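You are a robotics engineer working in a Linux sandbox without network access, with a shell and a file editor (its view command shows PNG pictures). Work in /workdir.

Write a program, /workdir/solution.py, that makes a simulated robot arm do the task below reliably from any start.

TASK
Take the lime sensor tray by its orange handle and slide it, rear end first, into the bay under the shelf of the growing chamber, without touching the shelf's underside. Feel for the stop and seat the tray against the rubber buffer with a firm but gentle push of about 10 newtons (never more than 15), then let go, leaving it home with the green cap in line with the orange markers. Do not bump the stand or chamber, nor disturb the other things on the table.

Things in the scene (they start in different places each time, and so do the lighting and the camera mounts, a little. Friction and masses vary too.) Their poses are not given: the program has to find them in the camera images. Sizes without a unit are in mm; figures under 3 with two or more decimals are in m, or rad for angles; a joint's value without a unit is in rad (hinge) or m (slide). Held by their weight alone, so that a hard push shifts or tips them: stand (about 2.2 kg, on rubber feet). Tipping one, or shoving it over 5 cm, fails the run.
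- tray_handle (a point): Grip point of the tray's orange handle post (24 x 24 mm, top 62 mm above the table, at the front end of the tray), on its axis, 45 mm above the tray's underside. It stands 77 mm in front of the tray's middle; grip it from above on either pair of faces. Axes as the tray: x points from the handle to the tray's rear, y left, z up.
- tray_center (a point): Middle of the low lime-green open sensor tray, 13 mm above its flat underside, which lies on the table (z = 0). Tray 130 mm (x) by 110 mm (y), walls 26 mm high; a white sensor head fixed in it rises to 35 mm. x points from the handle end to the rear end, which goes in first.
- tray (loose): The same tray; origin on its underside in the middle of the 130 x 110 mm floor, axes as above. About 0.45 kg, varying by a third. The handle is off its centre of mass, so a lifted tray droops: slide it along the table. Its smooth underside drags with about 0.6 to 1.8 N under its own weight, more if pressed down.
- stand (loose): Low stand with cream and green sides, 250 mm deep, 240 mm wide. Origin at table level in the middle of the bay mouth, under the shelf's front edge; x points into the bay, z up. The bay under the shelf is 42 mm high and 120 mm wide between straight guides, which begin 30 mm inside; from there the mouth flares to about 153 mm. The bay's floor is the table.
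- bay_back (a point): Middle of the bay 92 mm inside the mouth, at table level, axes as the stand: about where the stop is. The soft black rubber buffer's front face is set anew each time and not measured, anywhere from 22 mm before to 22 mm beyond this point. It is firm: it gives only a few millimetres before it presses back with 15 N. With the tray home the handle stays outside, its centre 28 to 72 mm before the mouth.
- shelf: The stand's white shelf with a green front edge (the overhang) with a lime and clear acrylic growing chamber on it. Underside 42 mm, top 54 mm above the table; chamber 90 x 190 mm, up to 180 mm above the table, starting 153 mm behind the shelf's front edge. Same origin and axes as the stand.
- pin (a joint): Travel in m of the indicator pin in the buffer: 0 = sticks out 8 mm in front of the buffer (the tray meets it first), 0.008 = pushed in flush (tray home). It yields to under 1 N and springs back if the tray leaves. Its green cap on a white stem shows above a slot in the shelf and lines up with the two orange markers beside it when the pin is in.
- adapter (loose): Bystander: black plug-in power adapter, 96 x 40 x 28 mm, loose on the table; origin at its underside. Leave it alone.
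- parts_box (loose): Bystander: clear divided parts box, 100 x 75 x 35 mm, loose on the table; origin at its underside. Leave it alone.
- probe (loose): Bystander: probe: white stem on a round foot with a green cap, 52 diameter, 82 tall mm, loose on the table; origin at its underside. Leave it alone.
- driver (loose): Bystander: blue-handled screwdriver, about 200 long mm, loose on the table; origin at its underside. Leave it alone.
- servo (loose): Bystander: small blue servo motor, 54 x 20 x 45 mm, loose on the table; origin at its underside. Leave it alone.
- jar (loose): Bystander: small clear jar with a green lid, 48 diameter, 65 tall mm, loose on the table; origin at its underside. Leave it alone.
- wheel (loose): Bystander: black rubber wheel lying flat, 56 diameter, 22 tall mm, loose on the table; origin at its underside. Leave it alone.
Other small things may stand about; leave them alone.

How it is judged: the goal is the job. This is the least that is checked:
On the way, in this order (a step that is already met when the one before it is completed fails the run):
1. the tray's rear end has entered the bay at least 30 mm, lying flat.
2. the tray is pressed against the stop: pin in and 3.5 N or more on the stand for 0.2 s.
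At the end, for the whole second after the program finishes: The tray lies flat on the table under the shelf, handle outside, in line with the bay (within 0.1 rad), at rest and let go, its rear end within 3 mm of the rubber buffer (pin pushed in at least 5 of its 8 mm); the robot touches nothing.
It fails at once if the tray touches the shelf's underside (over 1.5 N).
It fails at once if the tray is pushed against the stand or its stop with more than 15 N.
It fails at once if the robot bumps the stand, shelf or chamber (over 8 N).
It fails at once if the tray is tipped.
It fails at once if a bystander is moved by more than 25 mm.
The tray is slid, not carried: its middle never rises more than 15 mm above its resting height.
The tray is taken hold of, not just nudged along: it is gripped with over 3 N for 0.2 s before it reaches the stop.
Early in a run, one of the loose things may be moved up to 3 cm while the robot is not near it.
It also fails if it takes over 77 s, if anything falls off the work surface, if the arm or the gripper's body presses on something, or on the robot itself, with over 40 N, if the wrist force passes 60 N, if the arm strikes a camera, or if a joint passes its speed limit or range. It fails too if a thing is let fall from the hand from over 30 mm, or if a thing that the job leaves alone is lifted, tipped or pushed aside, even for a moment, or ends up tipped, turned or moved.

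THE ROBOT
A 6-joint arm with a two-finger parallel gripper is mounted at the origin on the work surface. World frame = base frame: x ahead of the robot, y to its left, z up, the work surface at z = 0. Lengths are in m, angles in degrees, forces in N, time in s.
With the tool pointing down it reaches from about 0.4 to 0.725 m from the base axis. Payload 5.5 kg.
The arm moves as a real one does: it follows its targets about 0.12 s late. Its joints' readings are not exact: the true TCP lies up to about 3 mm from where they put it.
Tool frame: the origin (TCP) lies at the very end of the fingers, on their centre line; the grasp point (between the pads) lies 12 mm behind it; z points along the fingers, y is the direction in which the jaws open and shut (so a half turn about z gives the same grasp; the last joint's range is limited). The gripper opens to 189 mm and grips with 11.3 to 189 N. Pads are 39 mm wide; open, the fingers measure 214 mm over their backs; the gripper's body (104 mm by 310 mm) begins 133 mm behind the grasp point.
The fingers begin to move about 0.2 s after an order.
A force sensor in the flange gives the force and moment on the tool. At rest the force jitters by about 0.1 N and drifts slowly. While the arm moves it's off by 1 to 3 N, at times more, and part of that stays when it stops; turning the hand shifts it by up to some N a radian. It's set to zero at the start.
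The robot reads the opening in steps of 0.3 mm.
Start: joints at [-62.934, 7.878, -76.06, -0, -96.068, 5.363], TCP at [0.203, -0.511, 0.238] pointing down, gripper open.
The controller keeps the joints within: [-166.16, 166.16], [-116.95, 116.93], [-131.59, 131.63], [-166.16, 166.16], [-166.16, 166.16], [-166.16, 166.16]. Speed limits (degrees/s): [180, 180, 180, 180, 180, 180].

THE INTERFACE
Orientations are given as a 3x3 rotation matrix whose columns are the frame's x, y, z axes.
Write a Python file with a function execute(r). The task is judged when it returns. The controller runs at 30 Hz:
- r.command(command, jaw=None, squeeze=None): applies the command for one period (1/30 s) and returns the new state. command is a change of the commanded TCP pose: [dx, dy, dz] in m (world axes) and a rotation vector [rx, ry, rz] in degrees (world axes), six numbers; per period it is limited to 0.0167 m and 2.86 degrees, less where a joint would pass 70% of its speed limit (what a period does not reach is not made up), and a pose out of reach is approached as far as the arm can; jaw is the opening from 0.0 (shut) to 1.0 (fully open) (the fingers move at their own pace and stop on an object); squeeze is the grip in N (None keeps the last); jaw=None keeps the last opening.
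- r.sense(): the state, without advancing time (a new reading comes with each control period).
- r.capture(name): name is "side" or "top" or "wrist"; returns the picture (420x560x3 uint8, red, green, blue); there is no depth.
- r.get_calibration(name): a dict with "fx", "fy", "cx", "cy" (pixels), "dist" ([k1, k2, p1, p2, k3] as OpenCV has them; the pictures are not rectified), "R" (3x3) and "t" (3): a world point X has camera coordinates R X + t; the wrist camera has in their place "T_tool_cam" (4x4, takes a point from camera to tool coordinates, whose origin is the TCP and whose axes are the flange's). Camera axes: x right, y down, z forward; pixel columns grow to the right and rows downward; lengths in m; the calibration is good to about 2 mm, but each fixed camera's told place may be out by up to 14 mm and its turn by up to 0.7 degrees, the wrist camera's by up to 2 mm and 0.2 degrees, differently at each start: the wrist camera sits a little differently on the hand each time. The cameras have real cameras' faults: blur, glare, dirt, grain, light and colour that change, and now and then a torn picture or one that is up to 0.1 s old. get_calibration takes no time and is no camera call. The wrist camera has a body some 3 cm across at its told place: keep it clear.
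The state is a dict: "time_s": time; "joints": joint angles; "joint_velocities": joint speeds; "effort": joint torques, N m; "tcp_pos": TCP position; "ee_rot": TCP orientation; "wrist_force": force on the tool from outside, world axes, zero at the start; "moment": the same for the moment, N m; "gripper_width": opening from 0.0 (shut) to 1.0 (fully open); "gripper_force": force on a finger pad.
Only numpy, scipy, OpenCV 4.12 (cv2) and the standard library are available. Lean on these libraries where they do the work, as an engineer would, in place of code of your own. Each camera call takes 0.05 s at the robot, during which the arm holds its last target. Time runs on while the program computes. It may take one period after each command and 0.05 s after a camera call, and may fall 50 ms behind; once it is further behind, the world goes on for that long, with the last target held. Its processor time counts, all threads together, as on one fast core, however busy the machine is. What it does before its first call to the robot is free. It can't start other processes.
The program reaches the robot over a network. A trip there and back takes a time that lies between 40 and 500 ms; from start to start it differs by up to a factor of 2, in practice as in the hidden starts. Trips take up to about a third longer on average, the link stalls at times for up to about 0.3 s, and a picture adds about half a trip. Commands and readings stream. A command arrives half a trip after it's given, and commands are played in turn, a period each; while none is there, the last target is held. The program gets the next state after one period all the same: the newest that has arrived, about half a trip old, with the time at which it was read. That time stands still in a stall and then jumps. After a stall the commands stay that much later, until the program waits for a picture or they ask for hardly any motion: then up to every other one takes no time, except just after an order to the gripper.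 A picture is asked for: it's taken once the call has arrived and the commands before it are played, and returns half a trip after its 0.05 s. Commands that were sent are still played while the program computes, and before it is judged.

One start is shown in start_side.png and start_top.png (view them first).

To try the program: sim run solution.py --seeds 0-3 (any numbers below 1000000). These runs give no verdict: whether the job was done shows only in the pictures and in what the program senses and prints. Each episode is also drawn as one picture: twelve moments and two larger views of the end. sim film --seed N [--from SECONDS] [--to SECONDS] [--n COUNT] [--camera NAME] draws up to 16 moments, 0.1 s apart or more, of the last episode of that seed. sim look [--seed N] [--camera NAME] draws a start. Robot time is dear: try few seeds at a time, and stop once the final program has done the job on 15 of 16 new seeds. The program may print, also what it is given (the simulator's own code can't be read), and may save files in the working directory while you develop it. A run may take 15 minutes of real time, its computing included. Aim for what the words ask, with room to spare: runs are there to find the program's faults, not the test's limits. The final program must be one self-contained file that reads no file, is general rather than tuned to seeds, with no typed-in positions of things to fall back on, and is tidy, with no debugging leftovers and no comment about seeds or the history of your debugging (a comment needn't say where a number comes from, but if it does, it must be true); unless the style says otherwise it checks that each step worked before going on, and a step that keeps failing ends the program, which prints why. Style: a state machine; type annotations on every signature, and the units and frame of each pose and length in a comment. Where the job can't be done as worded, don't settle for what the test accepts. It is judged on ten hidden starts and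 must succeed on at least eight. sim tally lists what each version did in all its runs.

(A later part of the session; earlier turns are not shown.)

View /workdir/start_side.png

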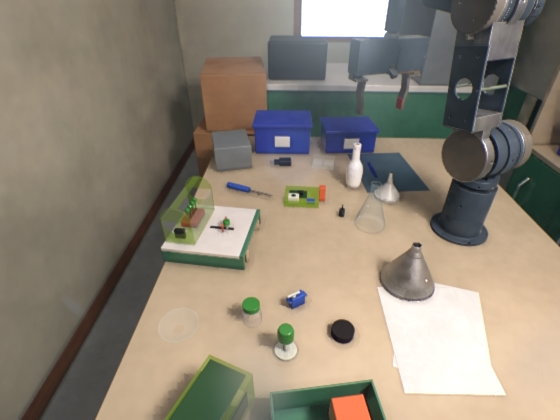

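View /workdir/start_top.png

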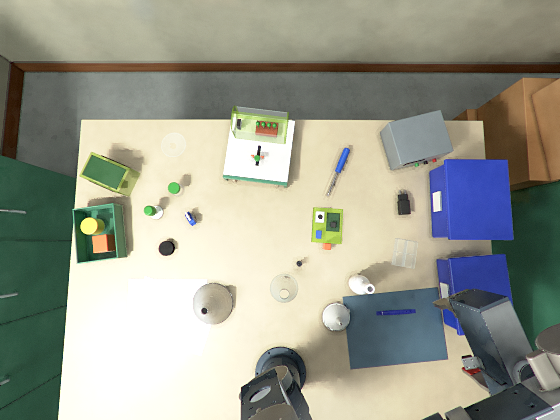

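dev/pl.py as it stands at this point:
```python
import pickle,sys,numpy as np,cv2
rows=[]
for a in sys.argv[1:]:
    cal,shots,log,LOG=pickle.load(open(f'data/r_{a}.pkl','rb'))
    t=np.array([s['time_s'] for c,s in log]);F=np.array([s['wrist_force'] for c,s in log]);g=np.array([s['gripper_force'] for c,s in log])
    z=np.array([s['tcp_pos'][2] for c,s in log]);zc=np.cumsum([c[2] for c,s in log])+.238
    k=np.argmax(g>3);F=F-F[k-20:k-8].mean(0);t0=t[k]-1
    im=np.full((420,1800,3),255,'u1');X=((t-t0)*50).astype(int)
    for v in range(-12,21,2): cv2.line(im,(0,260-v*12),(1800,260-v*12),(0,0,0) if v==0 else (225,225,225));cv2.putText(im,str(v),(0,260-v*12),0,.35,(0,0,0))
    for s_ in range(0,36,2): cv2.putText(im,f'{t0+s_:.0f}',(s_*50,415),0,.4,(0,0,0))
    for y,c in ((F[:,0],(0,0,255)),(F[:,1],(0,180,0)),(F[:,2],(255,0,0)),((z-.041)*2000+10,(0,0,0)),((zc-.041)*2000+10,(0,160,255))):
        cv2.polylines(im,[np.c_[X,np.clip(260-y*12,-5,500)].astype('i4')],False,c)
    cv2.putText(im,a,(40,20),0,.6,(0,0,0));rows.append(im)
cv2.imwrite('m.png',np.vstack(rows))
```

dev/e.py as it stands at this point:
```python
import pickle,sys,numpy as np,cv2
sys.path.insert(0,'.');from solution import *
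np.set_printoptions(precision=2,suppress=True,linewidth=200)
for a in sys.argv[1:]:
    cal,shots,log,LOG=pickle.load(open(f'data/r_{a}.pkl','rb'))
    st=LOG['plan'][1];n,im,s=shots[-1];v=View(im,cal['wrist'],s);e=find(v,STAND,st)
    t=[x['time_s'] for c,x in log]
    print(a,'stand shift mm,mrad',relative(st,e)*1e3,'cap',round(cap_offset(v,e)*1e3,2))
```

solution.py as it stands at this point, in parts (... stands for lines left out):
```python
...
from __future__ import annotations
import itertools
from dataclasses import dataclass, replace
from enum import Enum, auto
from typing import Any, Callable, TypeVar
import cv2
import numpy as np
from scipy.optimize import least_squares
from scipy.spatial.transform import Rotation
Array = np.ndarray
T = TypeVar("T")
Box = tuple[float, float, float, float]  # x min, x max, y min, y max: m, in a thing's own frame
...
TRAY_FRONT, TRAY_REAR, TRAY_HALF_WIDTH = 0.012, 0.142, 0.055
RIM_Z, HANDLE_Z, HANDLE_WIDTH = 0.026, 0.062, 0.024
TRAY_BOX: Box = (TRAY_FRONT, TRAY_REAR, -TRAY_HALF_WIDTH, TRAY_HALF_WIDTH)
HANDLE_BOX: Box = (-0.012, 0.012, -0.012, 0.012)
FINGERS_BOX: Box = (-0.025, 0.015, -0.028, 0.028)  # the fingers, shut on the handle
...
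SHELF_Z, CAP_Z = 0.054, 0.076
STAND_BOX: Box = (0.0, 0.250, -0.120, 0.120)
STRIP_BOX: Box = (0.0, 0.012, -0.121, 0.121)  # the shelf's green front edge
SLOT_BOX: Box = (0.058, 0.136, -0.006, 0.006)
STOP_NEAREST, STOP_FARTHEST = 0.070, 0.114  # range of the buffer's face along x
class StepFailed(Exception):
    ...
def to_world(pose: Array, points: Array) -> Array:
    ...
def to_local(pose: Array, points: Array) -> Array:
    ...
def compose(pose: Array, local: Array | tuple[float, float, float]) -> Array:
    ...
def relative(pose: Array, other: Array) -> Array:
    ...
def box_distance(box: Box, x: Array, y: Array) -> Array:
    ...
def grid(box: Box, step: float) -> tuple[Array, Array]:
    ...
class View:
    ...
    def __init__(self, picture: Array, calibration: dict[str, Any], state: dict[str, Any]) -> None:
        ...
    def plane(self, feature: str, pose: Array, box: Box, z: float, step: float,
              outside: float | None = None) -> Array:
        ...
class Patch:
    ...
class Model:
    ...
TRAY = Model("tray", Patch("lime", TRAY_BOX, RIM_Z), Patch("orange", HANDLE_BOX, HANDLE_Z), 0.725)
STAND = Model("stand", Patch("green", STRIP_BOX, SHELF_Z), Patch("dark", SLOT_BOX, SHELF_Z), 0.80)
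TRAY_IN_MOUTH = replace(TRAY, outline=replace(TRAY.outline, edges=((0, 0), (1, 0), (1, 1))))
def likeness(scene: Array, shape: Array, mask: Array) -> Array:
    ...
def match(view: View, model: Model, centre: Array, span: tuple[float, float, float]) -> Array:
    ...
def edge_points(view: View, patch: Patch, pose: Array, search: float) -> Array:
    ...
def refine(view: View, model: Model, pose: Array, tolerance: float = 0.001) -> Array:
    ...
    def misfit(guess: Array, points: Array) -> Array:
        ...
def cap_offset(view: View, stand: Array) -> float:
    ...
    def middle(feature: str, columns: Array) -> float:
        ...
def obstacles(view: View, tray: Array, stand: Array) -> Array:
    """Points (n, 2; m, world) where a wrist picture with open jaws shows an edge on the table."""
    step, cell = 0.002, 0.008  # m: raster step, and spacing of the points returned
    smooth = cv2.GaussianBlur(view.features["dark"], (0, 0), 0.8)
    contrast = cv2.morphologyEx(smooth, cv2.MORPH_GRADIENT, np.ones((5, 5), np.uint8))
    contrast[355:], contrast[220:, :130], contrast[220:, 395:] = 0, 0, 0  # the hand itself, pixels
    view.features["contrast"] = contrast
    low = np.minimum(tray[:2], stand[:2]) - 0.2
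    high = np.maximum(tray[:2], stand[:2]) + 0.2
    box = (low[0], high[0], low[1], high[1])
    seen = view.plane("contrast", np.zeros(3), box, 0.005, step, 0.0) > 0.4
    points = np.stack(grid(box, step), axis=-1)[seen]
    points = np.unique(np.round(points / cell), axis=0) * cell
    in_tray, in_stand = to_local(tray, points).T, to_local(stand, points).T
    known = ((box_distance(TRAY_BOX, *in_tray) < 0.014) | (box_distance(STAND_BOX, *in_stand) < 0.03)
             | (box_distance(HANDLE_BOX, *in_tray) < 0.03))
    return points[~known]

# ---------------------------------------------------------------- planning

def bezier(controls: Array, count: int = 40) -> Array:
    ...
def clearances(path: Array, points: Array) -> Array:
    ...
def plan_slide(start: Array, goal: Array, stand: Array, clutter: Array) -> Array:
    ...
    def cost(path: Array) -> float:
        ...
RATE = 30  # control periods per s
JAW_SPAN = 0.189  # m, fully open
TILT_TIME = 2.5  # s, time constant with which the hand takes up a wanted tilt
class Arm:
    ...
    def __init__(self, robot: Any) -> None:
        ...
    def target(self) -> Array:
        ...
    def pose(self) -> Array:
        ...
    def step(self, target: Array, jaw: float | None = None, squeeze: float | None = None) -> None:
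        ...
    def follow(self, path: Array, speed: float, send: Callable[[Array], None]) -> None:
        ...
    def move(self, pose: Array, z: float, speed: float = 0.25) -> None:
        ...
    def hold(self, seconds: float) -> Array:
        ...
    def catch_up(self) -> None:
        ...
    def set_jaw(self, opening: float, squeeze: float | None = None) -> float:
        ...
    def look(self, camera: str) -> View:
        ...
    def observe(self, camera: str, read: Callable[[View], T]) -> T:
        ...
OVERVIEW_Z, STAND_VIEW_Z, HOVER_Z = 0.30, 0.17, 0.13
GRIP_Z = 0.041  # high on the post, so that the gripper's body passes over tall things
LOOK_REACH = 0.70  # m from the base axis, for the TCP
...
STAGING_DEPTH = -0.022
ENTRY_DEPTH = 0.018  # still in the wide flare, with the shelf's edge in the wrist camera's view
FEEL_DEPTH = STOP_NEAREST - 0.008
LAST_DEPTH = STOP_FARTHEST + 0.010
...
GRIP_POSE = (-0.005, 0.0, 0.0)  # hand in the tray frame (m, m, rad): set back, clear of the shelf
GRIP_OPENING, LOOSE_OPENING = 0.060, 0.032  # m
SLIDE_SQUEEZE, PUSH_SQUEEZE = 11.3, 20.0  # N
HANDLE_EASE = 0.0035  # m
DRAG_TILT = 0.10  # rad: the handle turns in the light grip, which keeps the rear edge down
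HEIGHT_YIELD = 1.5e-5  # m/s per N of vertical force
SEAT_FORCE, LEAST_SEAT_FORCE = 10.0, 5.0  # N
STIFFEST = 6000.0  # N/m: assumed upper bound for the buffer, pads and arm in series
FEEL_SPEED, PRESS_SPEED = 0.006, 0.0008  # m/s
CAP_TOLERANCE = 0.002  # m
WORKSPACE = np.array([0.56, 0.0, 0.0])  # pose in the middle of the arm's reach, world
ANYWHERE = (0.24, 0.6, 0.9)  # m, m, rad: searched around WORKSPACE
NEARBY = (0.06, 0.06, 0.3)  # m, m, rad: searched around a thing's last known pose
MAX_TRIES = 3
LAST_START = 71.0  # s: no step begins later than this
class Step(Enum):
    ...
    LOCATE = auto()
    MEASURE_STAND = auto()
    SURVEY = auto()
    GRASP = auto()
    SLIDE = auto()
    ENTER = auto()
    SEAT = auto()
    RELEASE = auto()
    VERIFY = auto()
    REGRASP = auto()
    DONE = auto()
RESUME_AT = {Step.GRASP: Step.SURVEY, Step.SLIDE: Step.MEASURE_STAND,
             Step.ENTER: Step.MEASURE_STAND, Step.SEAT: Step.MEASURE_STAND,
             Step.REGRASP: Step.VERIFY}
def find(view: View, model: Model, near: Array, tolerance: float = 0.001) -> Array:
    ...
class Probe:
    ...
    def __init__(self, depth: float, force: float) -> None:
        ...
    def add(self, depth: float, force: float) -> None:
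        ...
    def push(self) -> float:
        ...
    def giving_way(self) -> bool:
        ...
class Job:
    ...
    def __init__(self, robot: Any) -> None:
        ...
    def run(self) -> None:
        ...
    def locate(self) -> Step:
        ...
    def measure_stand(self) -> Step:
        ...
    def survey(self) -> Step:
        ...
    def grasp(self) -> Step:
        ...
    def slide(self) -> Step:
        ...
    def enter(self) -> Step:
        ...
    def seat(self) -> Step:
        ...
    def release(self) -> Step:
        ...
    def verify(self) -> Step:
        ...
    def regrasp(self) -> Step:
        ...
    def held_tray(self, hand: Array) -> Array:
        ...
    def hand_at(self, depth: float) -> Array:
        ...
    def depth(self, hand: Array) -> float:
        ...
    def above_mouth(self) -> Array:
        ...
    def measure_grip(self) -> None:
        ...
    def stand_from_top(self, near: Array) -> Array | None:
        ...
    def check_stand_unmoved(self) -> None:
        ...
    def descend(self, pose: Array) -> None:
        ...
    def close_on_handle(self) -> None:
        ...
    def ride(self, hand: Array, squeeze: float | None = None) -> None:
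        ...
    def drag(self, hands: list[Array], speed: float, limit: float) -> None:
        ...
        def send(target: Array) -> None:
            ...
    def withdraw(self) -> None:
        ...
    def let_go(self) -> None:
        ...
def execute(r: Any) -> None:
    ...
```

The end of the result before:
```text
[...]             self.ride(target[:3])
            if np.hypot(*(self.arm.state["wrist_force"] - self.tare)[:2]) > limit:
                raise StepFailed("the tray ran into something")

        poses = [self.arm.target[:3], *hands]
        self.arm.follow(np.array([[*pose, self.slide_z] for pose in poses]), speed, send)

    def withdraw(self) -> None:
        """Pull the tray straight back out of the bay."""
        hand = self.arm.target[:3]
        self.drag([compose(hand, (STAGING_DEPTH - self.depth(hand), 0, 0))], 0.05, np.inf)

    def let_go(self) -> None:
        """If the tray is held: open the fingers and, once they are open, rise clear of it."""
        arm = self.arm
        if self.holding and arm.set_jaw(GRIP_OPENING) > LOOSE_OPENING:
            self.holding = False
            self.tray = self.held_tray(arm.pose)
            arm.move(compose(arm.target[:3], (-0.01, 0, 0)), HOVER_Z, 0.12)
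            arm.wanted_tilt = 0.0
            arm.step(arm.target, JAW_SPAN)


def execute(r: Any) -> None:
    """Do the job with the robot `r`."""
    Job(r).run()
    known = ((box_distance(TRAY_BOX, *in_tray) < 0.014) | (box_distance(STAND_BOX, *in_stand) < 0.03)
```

```bash
cd /workdir; python3 - <<'E'
s=open('solution.py').read()
def rep(a,b):
    global s
    assert s.count(a)==1,a
    s=s.replace(a,b)
rep('''< 0.014) | (box_distance(STAND_BOX, *in_stand) < 0.03)
             | (box_distance(HANDLE_BOX, *in_tray) < 0.03))
    return points[~known]
''','''< 0.014)
             | (box_distance(HANDLE_BOX, *in_tray) < 0.03)
             | (box_distance(STAND_BOX, *in_stand) < 0.03))
    return points[~known]

''')
open('solution.py','w').write(s)
E
sed -n 292,442p solution.py; sim run solution.py --seeds 100-107 | tee f1.txt
```

```text
    walls = to_world(stand, np.vstack([raster[0], raster[:, 0], raster[:, -1]]))
    travel = goal - start
    back = np.array([-np.cos(goal[2]), -np.sin(goal[2]), 0])
    turn = np.array([0, 0, 1])
    paths = [bezier(np.array([start, start + ahead * travel + first * back + twist * turn,
                              goal - travel / 3 + second * back, goal]))
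             for ahead, first, second, twist in itertools.product(
                 (0, 1 / 3), (-0.04, 0, 0.03, 0.06, 0.10), (-0.04, -0.02, 0, 0.03, 0.06),
                 (0, travel[2], 0.4))]
    points = np.vstack([walls, clutter])
    points = points[clearances(np.linspace(start, goal, 10), points) < 0.1]

    def cost(path: Array) -> float:
        """Crowding of the things nearby, plus a little for the way and the turning."""
        crowding = np.maximum(1 - clearances(path, points) / wanted, 0) ** 3
        way = np.linalg.norm(np.diff(path, axis=0) * (1, 1, 0.1), axis=1).sum()
        return float(crowding.sum() + 3 * way)

    best = min(paths, key=cost)
    if clearances(best, walls).min() < 0.008:
        raise StepFailed("there is no way for the tray past the stand")
    return best


# ---------------------------------------------------------------- the arm

RATE = 30  # control periods per s
JAW_SPAN = 0.189  # m, fully open
TILT_TIME = 2.5  # s, time constant with which the hand takes up a wanted tilt


class Arm:
    """The robot, moved by absolute targets with the hand pointing down."""

    def __init__(self, robot: Any) -> None:
        self.robot = robot
        self.state = robot.sense()
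        self.position = np.array(self.state["tcp_pos"])  # commanded TCP: m, world
        self.rotation = np.array(self.state["ee_rot"])  # commanded orientation, world
        self.tilt = self.wanted_tilt = 0.0  # rad about the jaws' axis; positive dips the hand's +x

    @property
    def target(self) -> Array:
        """Commanded hand pose and TCP height: [x, y, yaw, z] (m, rad; world)."""
        yaw = np.arctan2(self.rotation[1, 0], self.rotation[0, 0])
        return np.array([*self.position[:2], yaw, self.position[2]])

    @property
    def pose(self) -> Array:
        """Measured hand pose (m, m, rad; world)."""
        rotation = self.state["ee_rot"]
        return np.r_[self.state["tcp_pos"][:2], np.arctan2(rotation[1, 0], rotation[0, 0])]

    def step(self, target: Array, jaw: float | None = None, squeeze: float | None = None) -> None:
        """One period towards `target` ([x, y, yaw, z], world); `jaw` is an opening in m."""
        x, y, yaw, z = target
        position = np.array([x, y, z])
        self.tilt += (self.wanted_tilt - self.tilt) / (TILT_TIME * RATE)
        rotation = Rotation.from_euler("xyz", [np.pi, self.tilt, yaw]).as_matrix()
        turn = Rotation.from_matrix(rotation @ self.rotation.T).as_rotvec(degrees=True)
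        self.state = self.robot.command(np.r_[position - self.position, turn], squeeze=squeeze,
                                        jaw=None if jaw is None else jaw / JAW_SPAN)
        self.position, self.rotation = position, rotation

    def follow(self, path: Array, speed: float, send: Callable[[Array], None]) -> None:
        """Pass `send` smooth targets along rows of [x, y, yaw, z] (world), at `speed` (m/s)."""
        lengths = np.linalg.norm(np.diff(path, axis=0) * (1, 1, 0.3, 1), axis=1)
        way = np.r_[0, np.cumsum(lengths + 1e-9)]
        count = int(RATE * (0.4 + way[-1] / speed))
        for t in np.arange(1, count + 1) / count:
            along = way[-1] * t ** 3 * (10 - 15 * t + 6 * t ** 2)
            send(np.array([np.interp(along, way, column) for column in path.T]))

    def move(self, pose: Array, z: float, speed: float = 0.25) -> None:
        """Straight to the hand pose `pose` (world) at TCP height `z` (m), `speed` in m/s."""
        self.follow(np.array([self.target, [*pose, z]]), speed, self.step)

    def hold(self, seconds: float) -> Array:
        """Keep the target for a while; returns the mean force meanwhile (N, world)."""
        forces = []
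        for _ in range(round(seconds * RATE)):
            self.step(self.target)
            forces.append(self.state["wrist_force"])
        return np.mean(forces, axis=0)

    def catch_up(self) -> None:
        """Wait until the arm has acted on all commands and the readings show it."""
        self.hold(0.3)
        self.robot.capture("wrist")  # returns only once the commands before it are played
        self.state = self.robot.sense()

    def set_jaw(self, opening: float, squeeze: float | None = None) -> float:
        """Order an opening (m) and wait for the fingers to stop; returns the opening reached."""
        self.step(self.target, opening, squeeze)
        self.catch_up()
        for _ in range(20):
            before = self.state["gripper_width"], self.state["time_s"]
            self.hold(0.15)
            if (self.state["time_s"] > before[1]
                    and abs(self.state["gripper_width"] - before[0]) * JAW_SPAN < 0.0005):
                break
        return self.state["gripper_width"] * JAW_SPAN

    def look(self, camera: str) -> View:
        """A picture from `camera`; the wrist camera's is taken with the arm at rest."""
        for _ in range(4):
            if camera == "wrist":
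                self.hold(0.5)
            picture = self.robot.capture(camera)
            self.state = self.robot.sense()
            fastest = np.abs(self.state["joint_velocities"]).max()  # degrees/s
            if camera != "wrist" or fastest < 0.6:
                break
        return View(picture, self.robot.get_calibration(camera), self.state)

    def observe(self, camera: str, read: Callable[[View], T]) -> T:
        """What `read` makes of a picture; a picture it cannot read is retaken twice."""
        for _ in range(2):
            try:
                return read(self.look(camera))
            except StepFailed:
                continue
        return read(self.look(camera))


# ---------------------------------------------------------------- the job

# TCP heights: m above the table.
OVERVIEW_Z, STAND_VIEW_Z, HOVER_Z = 0.30, 0.17, 0.13
GRIP_Z = 0.041  # high on the post, so that the gripper's body passes over tall things
LOOK_REACH = 0.70  # m from the base axis, for the TCP

# Depths of the tray's rear end: m along the stand's x.
STAGING_DEPTH = -0.022
ENTRY_DEPTH = 0.018  # still in the wide flare, with the shelf's edge in the wrist camera's view
FEEL_DEPTH = STOP_NEAREST - 0.008
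LAST_DEPTH = STOP_FARTHEST + 0.010

# Holding the tray. The arm's height wavers as its joints reverse, which would press a flat tray
# hard onto the table. So it crosses the table on its rear edge, with the handle just eased up.
GRIP_POSE = (-0.005, 0.0, 0.0)  # hand in the tray frame (m, m, rad): set back, clear of the shelf
GRIP_OPENING, LOOSE_OPENING = 0.060, 0.032  # m
SLIDE_SQUEEZE, PUSH_SQUEEZE = 11.3, 20.0  # N
HANDLE_EASE = 0.0035  # m
DRAG_TILT = 0.10  # rad: the handle turns in the light grip, which keeps the rear edge down
HEIGHT_YIELD = 1.5e-5  # m/s per N of vertical force

SEAT_FORCE, LEAST_SEAT_FORCE = 10.0, 5.0  # N
STIFFEST = 6000.0  # N/m: assumed upper bound for the buffer, pads and arm in series
FEEL_SPEED, PRESS_SPEED = 0.006, 0.0008  # m/s
CAP_TOLERANCE = 0.002  # m
seed 100: ran (44.0 s, 0.93 s of it while the program computed)
  peaks (forces smoothed over 0.04 s; joint_speed as a share of its limit): {'wrist_N': 12.1, 'joint_speed': 0.26}
  printed:
    Seated with 8.6 N, 75 mm inside the bay.
    The tray is home; the cap is 0.7 mm from the markers.
seed 101: ran (45.55 s, 0.88 s of it while the program computed)
  peaks (forces smoothed over 0.04 s; joint_speed as a share of its limit): {'wrist_N': 11.79, 'joint_speed': 0.26}
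  printed:
    Seated with 10.2 N, 95 mm inside the bay.
    The tray is home; the cap is 0.1 mm from the markers.
seed 102: ran (47.7 s, 0.9 s of it while the program computed)
  peaks (forces smoothed over 0.04 s; joint_speed as a share of its limit): {'wrist_N': 10.45, 'joint_speed': 0.23}
  printed:
    Seated with 7.6 N, 109 mm inside the bay.
    The tray is home; the cap is 0.9 mm from the markers.
seed 103: ran (58.59 s, 1.2 s of it while the program computed)
  peaks (forces smoothed over 0.04 s; joint_speed as a share of its limit): {'wrist_N': 11.58, 'joint_speed': 0.27}
  printed:
    SLIDE failed: the stand has been moved.
    Seated with 8.4 N, 78 mm inside the bay.
    The tray is home; the cap is 0.2 mm from the markers.
seed 104: ran (59.63 s, 1.2 s of it while the program computed)
  peaks (forces smoothed over 0.04 s; joint_speed as a share of its limit): {'wrist_N': 11.66, 'joint_speed': 0.24}
  printed:
    SLIDE failed: the stand has been moved.
    Seated with 7.8 N, 96 mm inside the bay.
    The tray is home; the cap is 0.9 mm from the markers.
seed 105: ran (46.08 s, 0.91 s of it while the program computed)
  peaks (forces smoothed over 0.04 s; joint_speed as a share of its limit): {'wrist_N': 11.72, 'joint_speed': 0.25}
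  printed:
    Seated with 8.5 N, 87 mm inside the bay.
    The tray is home; the cap is 1.5 mm from the markers.
seed 106: ran (62.68 s, 1.2 s of it while the program computed)
  peaks (forces smoothed over 0.04 s; joint_speed as a share of its limit): {'wrist_N': 12.7, 'joint_speed': 0.23}
  printed:
    SLIDE failed: the stand has been moved.
    Seated with 9.9 N, 111 mm inside the bay.
    The tray is home; the cap is 1.1 mm from the markers.
seed 107: ran (52.17 s, 1.05 s of it while the program computed)
  peaks (forces smoothed over 0.04 s; joint_speed as a share of its limit): {'wrist_N': 11.32, 'joint_speed': 0.28}
  printed:
    Seated with 7.7 N, 116 mm inside the bay.
    The tray is home; the cap is 0.2 mm from the markers.
seed 100 drawn, picture: /workdir/pics/film_31_100.png
seed 101 drawn, picture: /workdir/pics/film_31_101.png
seed 102 drawn, picture: /workdir/pics/film_31_102.png
seed 103 drawn, picture: /workdir/pics/film_31_103.png
seed 104 drawn, picture: /workdir/pics/film_31_104.png
seed 105 drawn, picture: /workdir/pics/film_31_105.png
seed 106 drawn, picture: /workdir/pics/film_31_106.png
seed 107 drawn, picture: /workdir/pics/film_31_107.png
8 run
```

```bash
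cd /workdir; cat solution.py dev/z_wrap.py - > dev/try.py <<'E'
_pi=Probe.__init__
def _p(self,d,f): _pi(self,d,f);LOG['probe']=self.__dict__
Probe.__init__=_p
_sf=Job.stand_from_top
def _s(self,n):
    o=_sf(self,n);print('  top',o);return o
Job.stand_from_top=_s
E
sim run dev/try.py --seeds 102-104 | tee o.txt; ids=$(awk '$1=="id"{print $2}' o.txt); python3 dev/e.py $ids
cat > dev/fc.py <<'E'
import pickle,sys,numpy as np,cv2
o=[]
for a in sys.argv[1:]:
    cal,shots,log,LOG=pickle.load(open(f'data/r_{a}.pkl','rb'));p=LOG['probe'];d=(p['depths']-p['depths'][-1])*1e3;f=p['forces']-p['drag']
    im=np.full((500,640,3),255,'u1')
    for v in range(-2,13): cv2.line(im,(0,420-v*32),(640,420-v*32),(220,220,220));cv2.putText(im,str(v),(0,420-v*32),0,.4,(0,0,0))
    for v in range(-12,1): cv2.line(im,(620+v*50,0),(620+v*50,500),(220,220,220))
    cv2.polylines(im,[np.c_[620+d*50,420-f*32].astype('i4')],False,(0,0,255));cv2.putText(im,a,(40,20),0,.6,(0,0,0));o.append(im)
cv2.imwrite('m2.png',np.hstack(o))
E
python3 dev/fc.py $ids; python3 dev/pl.py $ids
```

View /workdir/m2.png

View /workdir/pics/film_31_107.png

```text
seed 102: ran (47.91 s, 0.99 s of it while the program computed)
  peaks (forces smoothed over 0.04 s; joint_speed as a share of its limit): {'wrist_N': 10.27, 'joint_speed': 0.23}
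  printed:
    id 1788
      top [ 0.6615  0.1425 -0.0771]
      locate 3.0 [ 0.512 -0.236  0.075] [ 0.6615  0.1425 -0.0771]
      measure_stand 5.9 [ 0.6472  0.1339 -0.0844]
      grasp 15.9 [ 0.4764 -0.2516  0.0696] [-0.0056  0.0016 -0.0072]
      top [ 0.6614  0.1425 -0.0768]
      clear -0.0047
      slide 23.5 [-0.0055  0.0015 -0.001 ] 0.04455053766288624
      enter 29.7 [-0.0058  0.0017 -0.0047] [ 0.0007 -0.0006  0.0019] 0.04466486146789428
    Seated with 7.7 N, 109 mm inside the bay.
      seat 41.4
    The tray is home; the cap is 0.9 mm from the markers.
      shots 22
seed 103: ran (58.5 s, 1.16 s of it while the program computed)
  peaks (forces smoothed over 0.04 s; joint_speed as a share of its limit): {'wrist_N': 11.62, 'joint_speed': 0.27}
  printed:
    id 15104
      top [0.6576 0.1154 0.149 ]
      locate 3.1 [ 0.512 -0.272  0.15 ] [0.6576 0.1154 0.149 ]
      measure_stand 6.1 [0.6707 0.1138 0.1385]
      grasp 16.0 [ 0.5113 -0.3027  0.1691] [-0.0055  0.0026 -0.0122]
      top [0.673  0.1359 0.1502]
    SLIDE failed: the stand has been moved.
      measure_stand 21.0 [0.6707 0.1134 0.1381]
      grasp 31.1 [ 0.5119 -0.3052  0.1817] [-0.0054  0.0026 -0.0129]
      clear 0.0173
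      slide 38.6 [-0.0051  0.0026  0.0011] 0.0444440045246963
      enter 44.8 [-0.0055  0.0027 -0.0032] [ 0.0016 -0.0001  0.0008] 0.044628672772150504
    Seated with 10.1 N, 77 mm inside the bay.
      seat 51.9
    The tray is home; the cap is 0.6 mm from the markers.
      shots 30
seed 104: ran (59.14 s, 1.18 s of it while the program computed)
  peaks (forces smoothed over 0.04 s; joint_speed as a share of its limit): {'wrist_N': 11.61, 'joint_speed': 0.24}
  printed:
    id 14094
      top [ 0.6751  0.1506 -0.145 ]
      locate 3.0 [ 0.464 -0.188 -0.075] [ 0.6751  0.1506 -0.145 ]
      measure_stand 5.9 [ 0.6789  0.1252 -0.1543]
      grasp 15.8 [ 0.4705 -0.1965 -0.0836] [-0.0054  0.0011 -0.0064]
      top [ 0.6679  0.13   -0.1453]
    SLIDE failed: the stand has been moved.
      measure_stand 20.4 [ 0.6787  0.1256 -0.1539]
      grasp 30.3 [ 0.4705 -0.1979 -0.0764] [-0.0054  0.0011 -0.0065]
      clear 0.0401
      slide 36.8 [-0.0052  0.0011 -0.0004] 0.04443786391927773
      enter 43.0 [-0.0055  0.0012 -0.0036] [ 0.0014 -0.0004  0.0007] 0.04461341053855514
    Seated with 7.4 N, 96 mm inside the bay.
      seat 52.4
    The tray is home; the cap is 0.9 mm from the markers.
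      shots 30
seed 102 drawn, picture: /workdir/pics/film_34_102.png
seed 103 drawn, picture: /workdir/pics/film_34_103.png
seed 104 drawn, picture: /workdir/pics/film_34_104.png
3 run
1788 stand shift mm,mrad [ 1.04 -0.05 -2.  ] cap 0.91
15104 stand shift mm,mrad [-0.13  0.63  1.58] cap 0.61
14094 stand shift mm,mrad [0.36 0.1  0.66] cap 0.88
```

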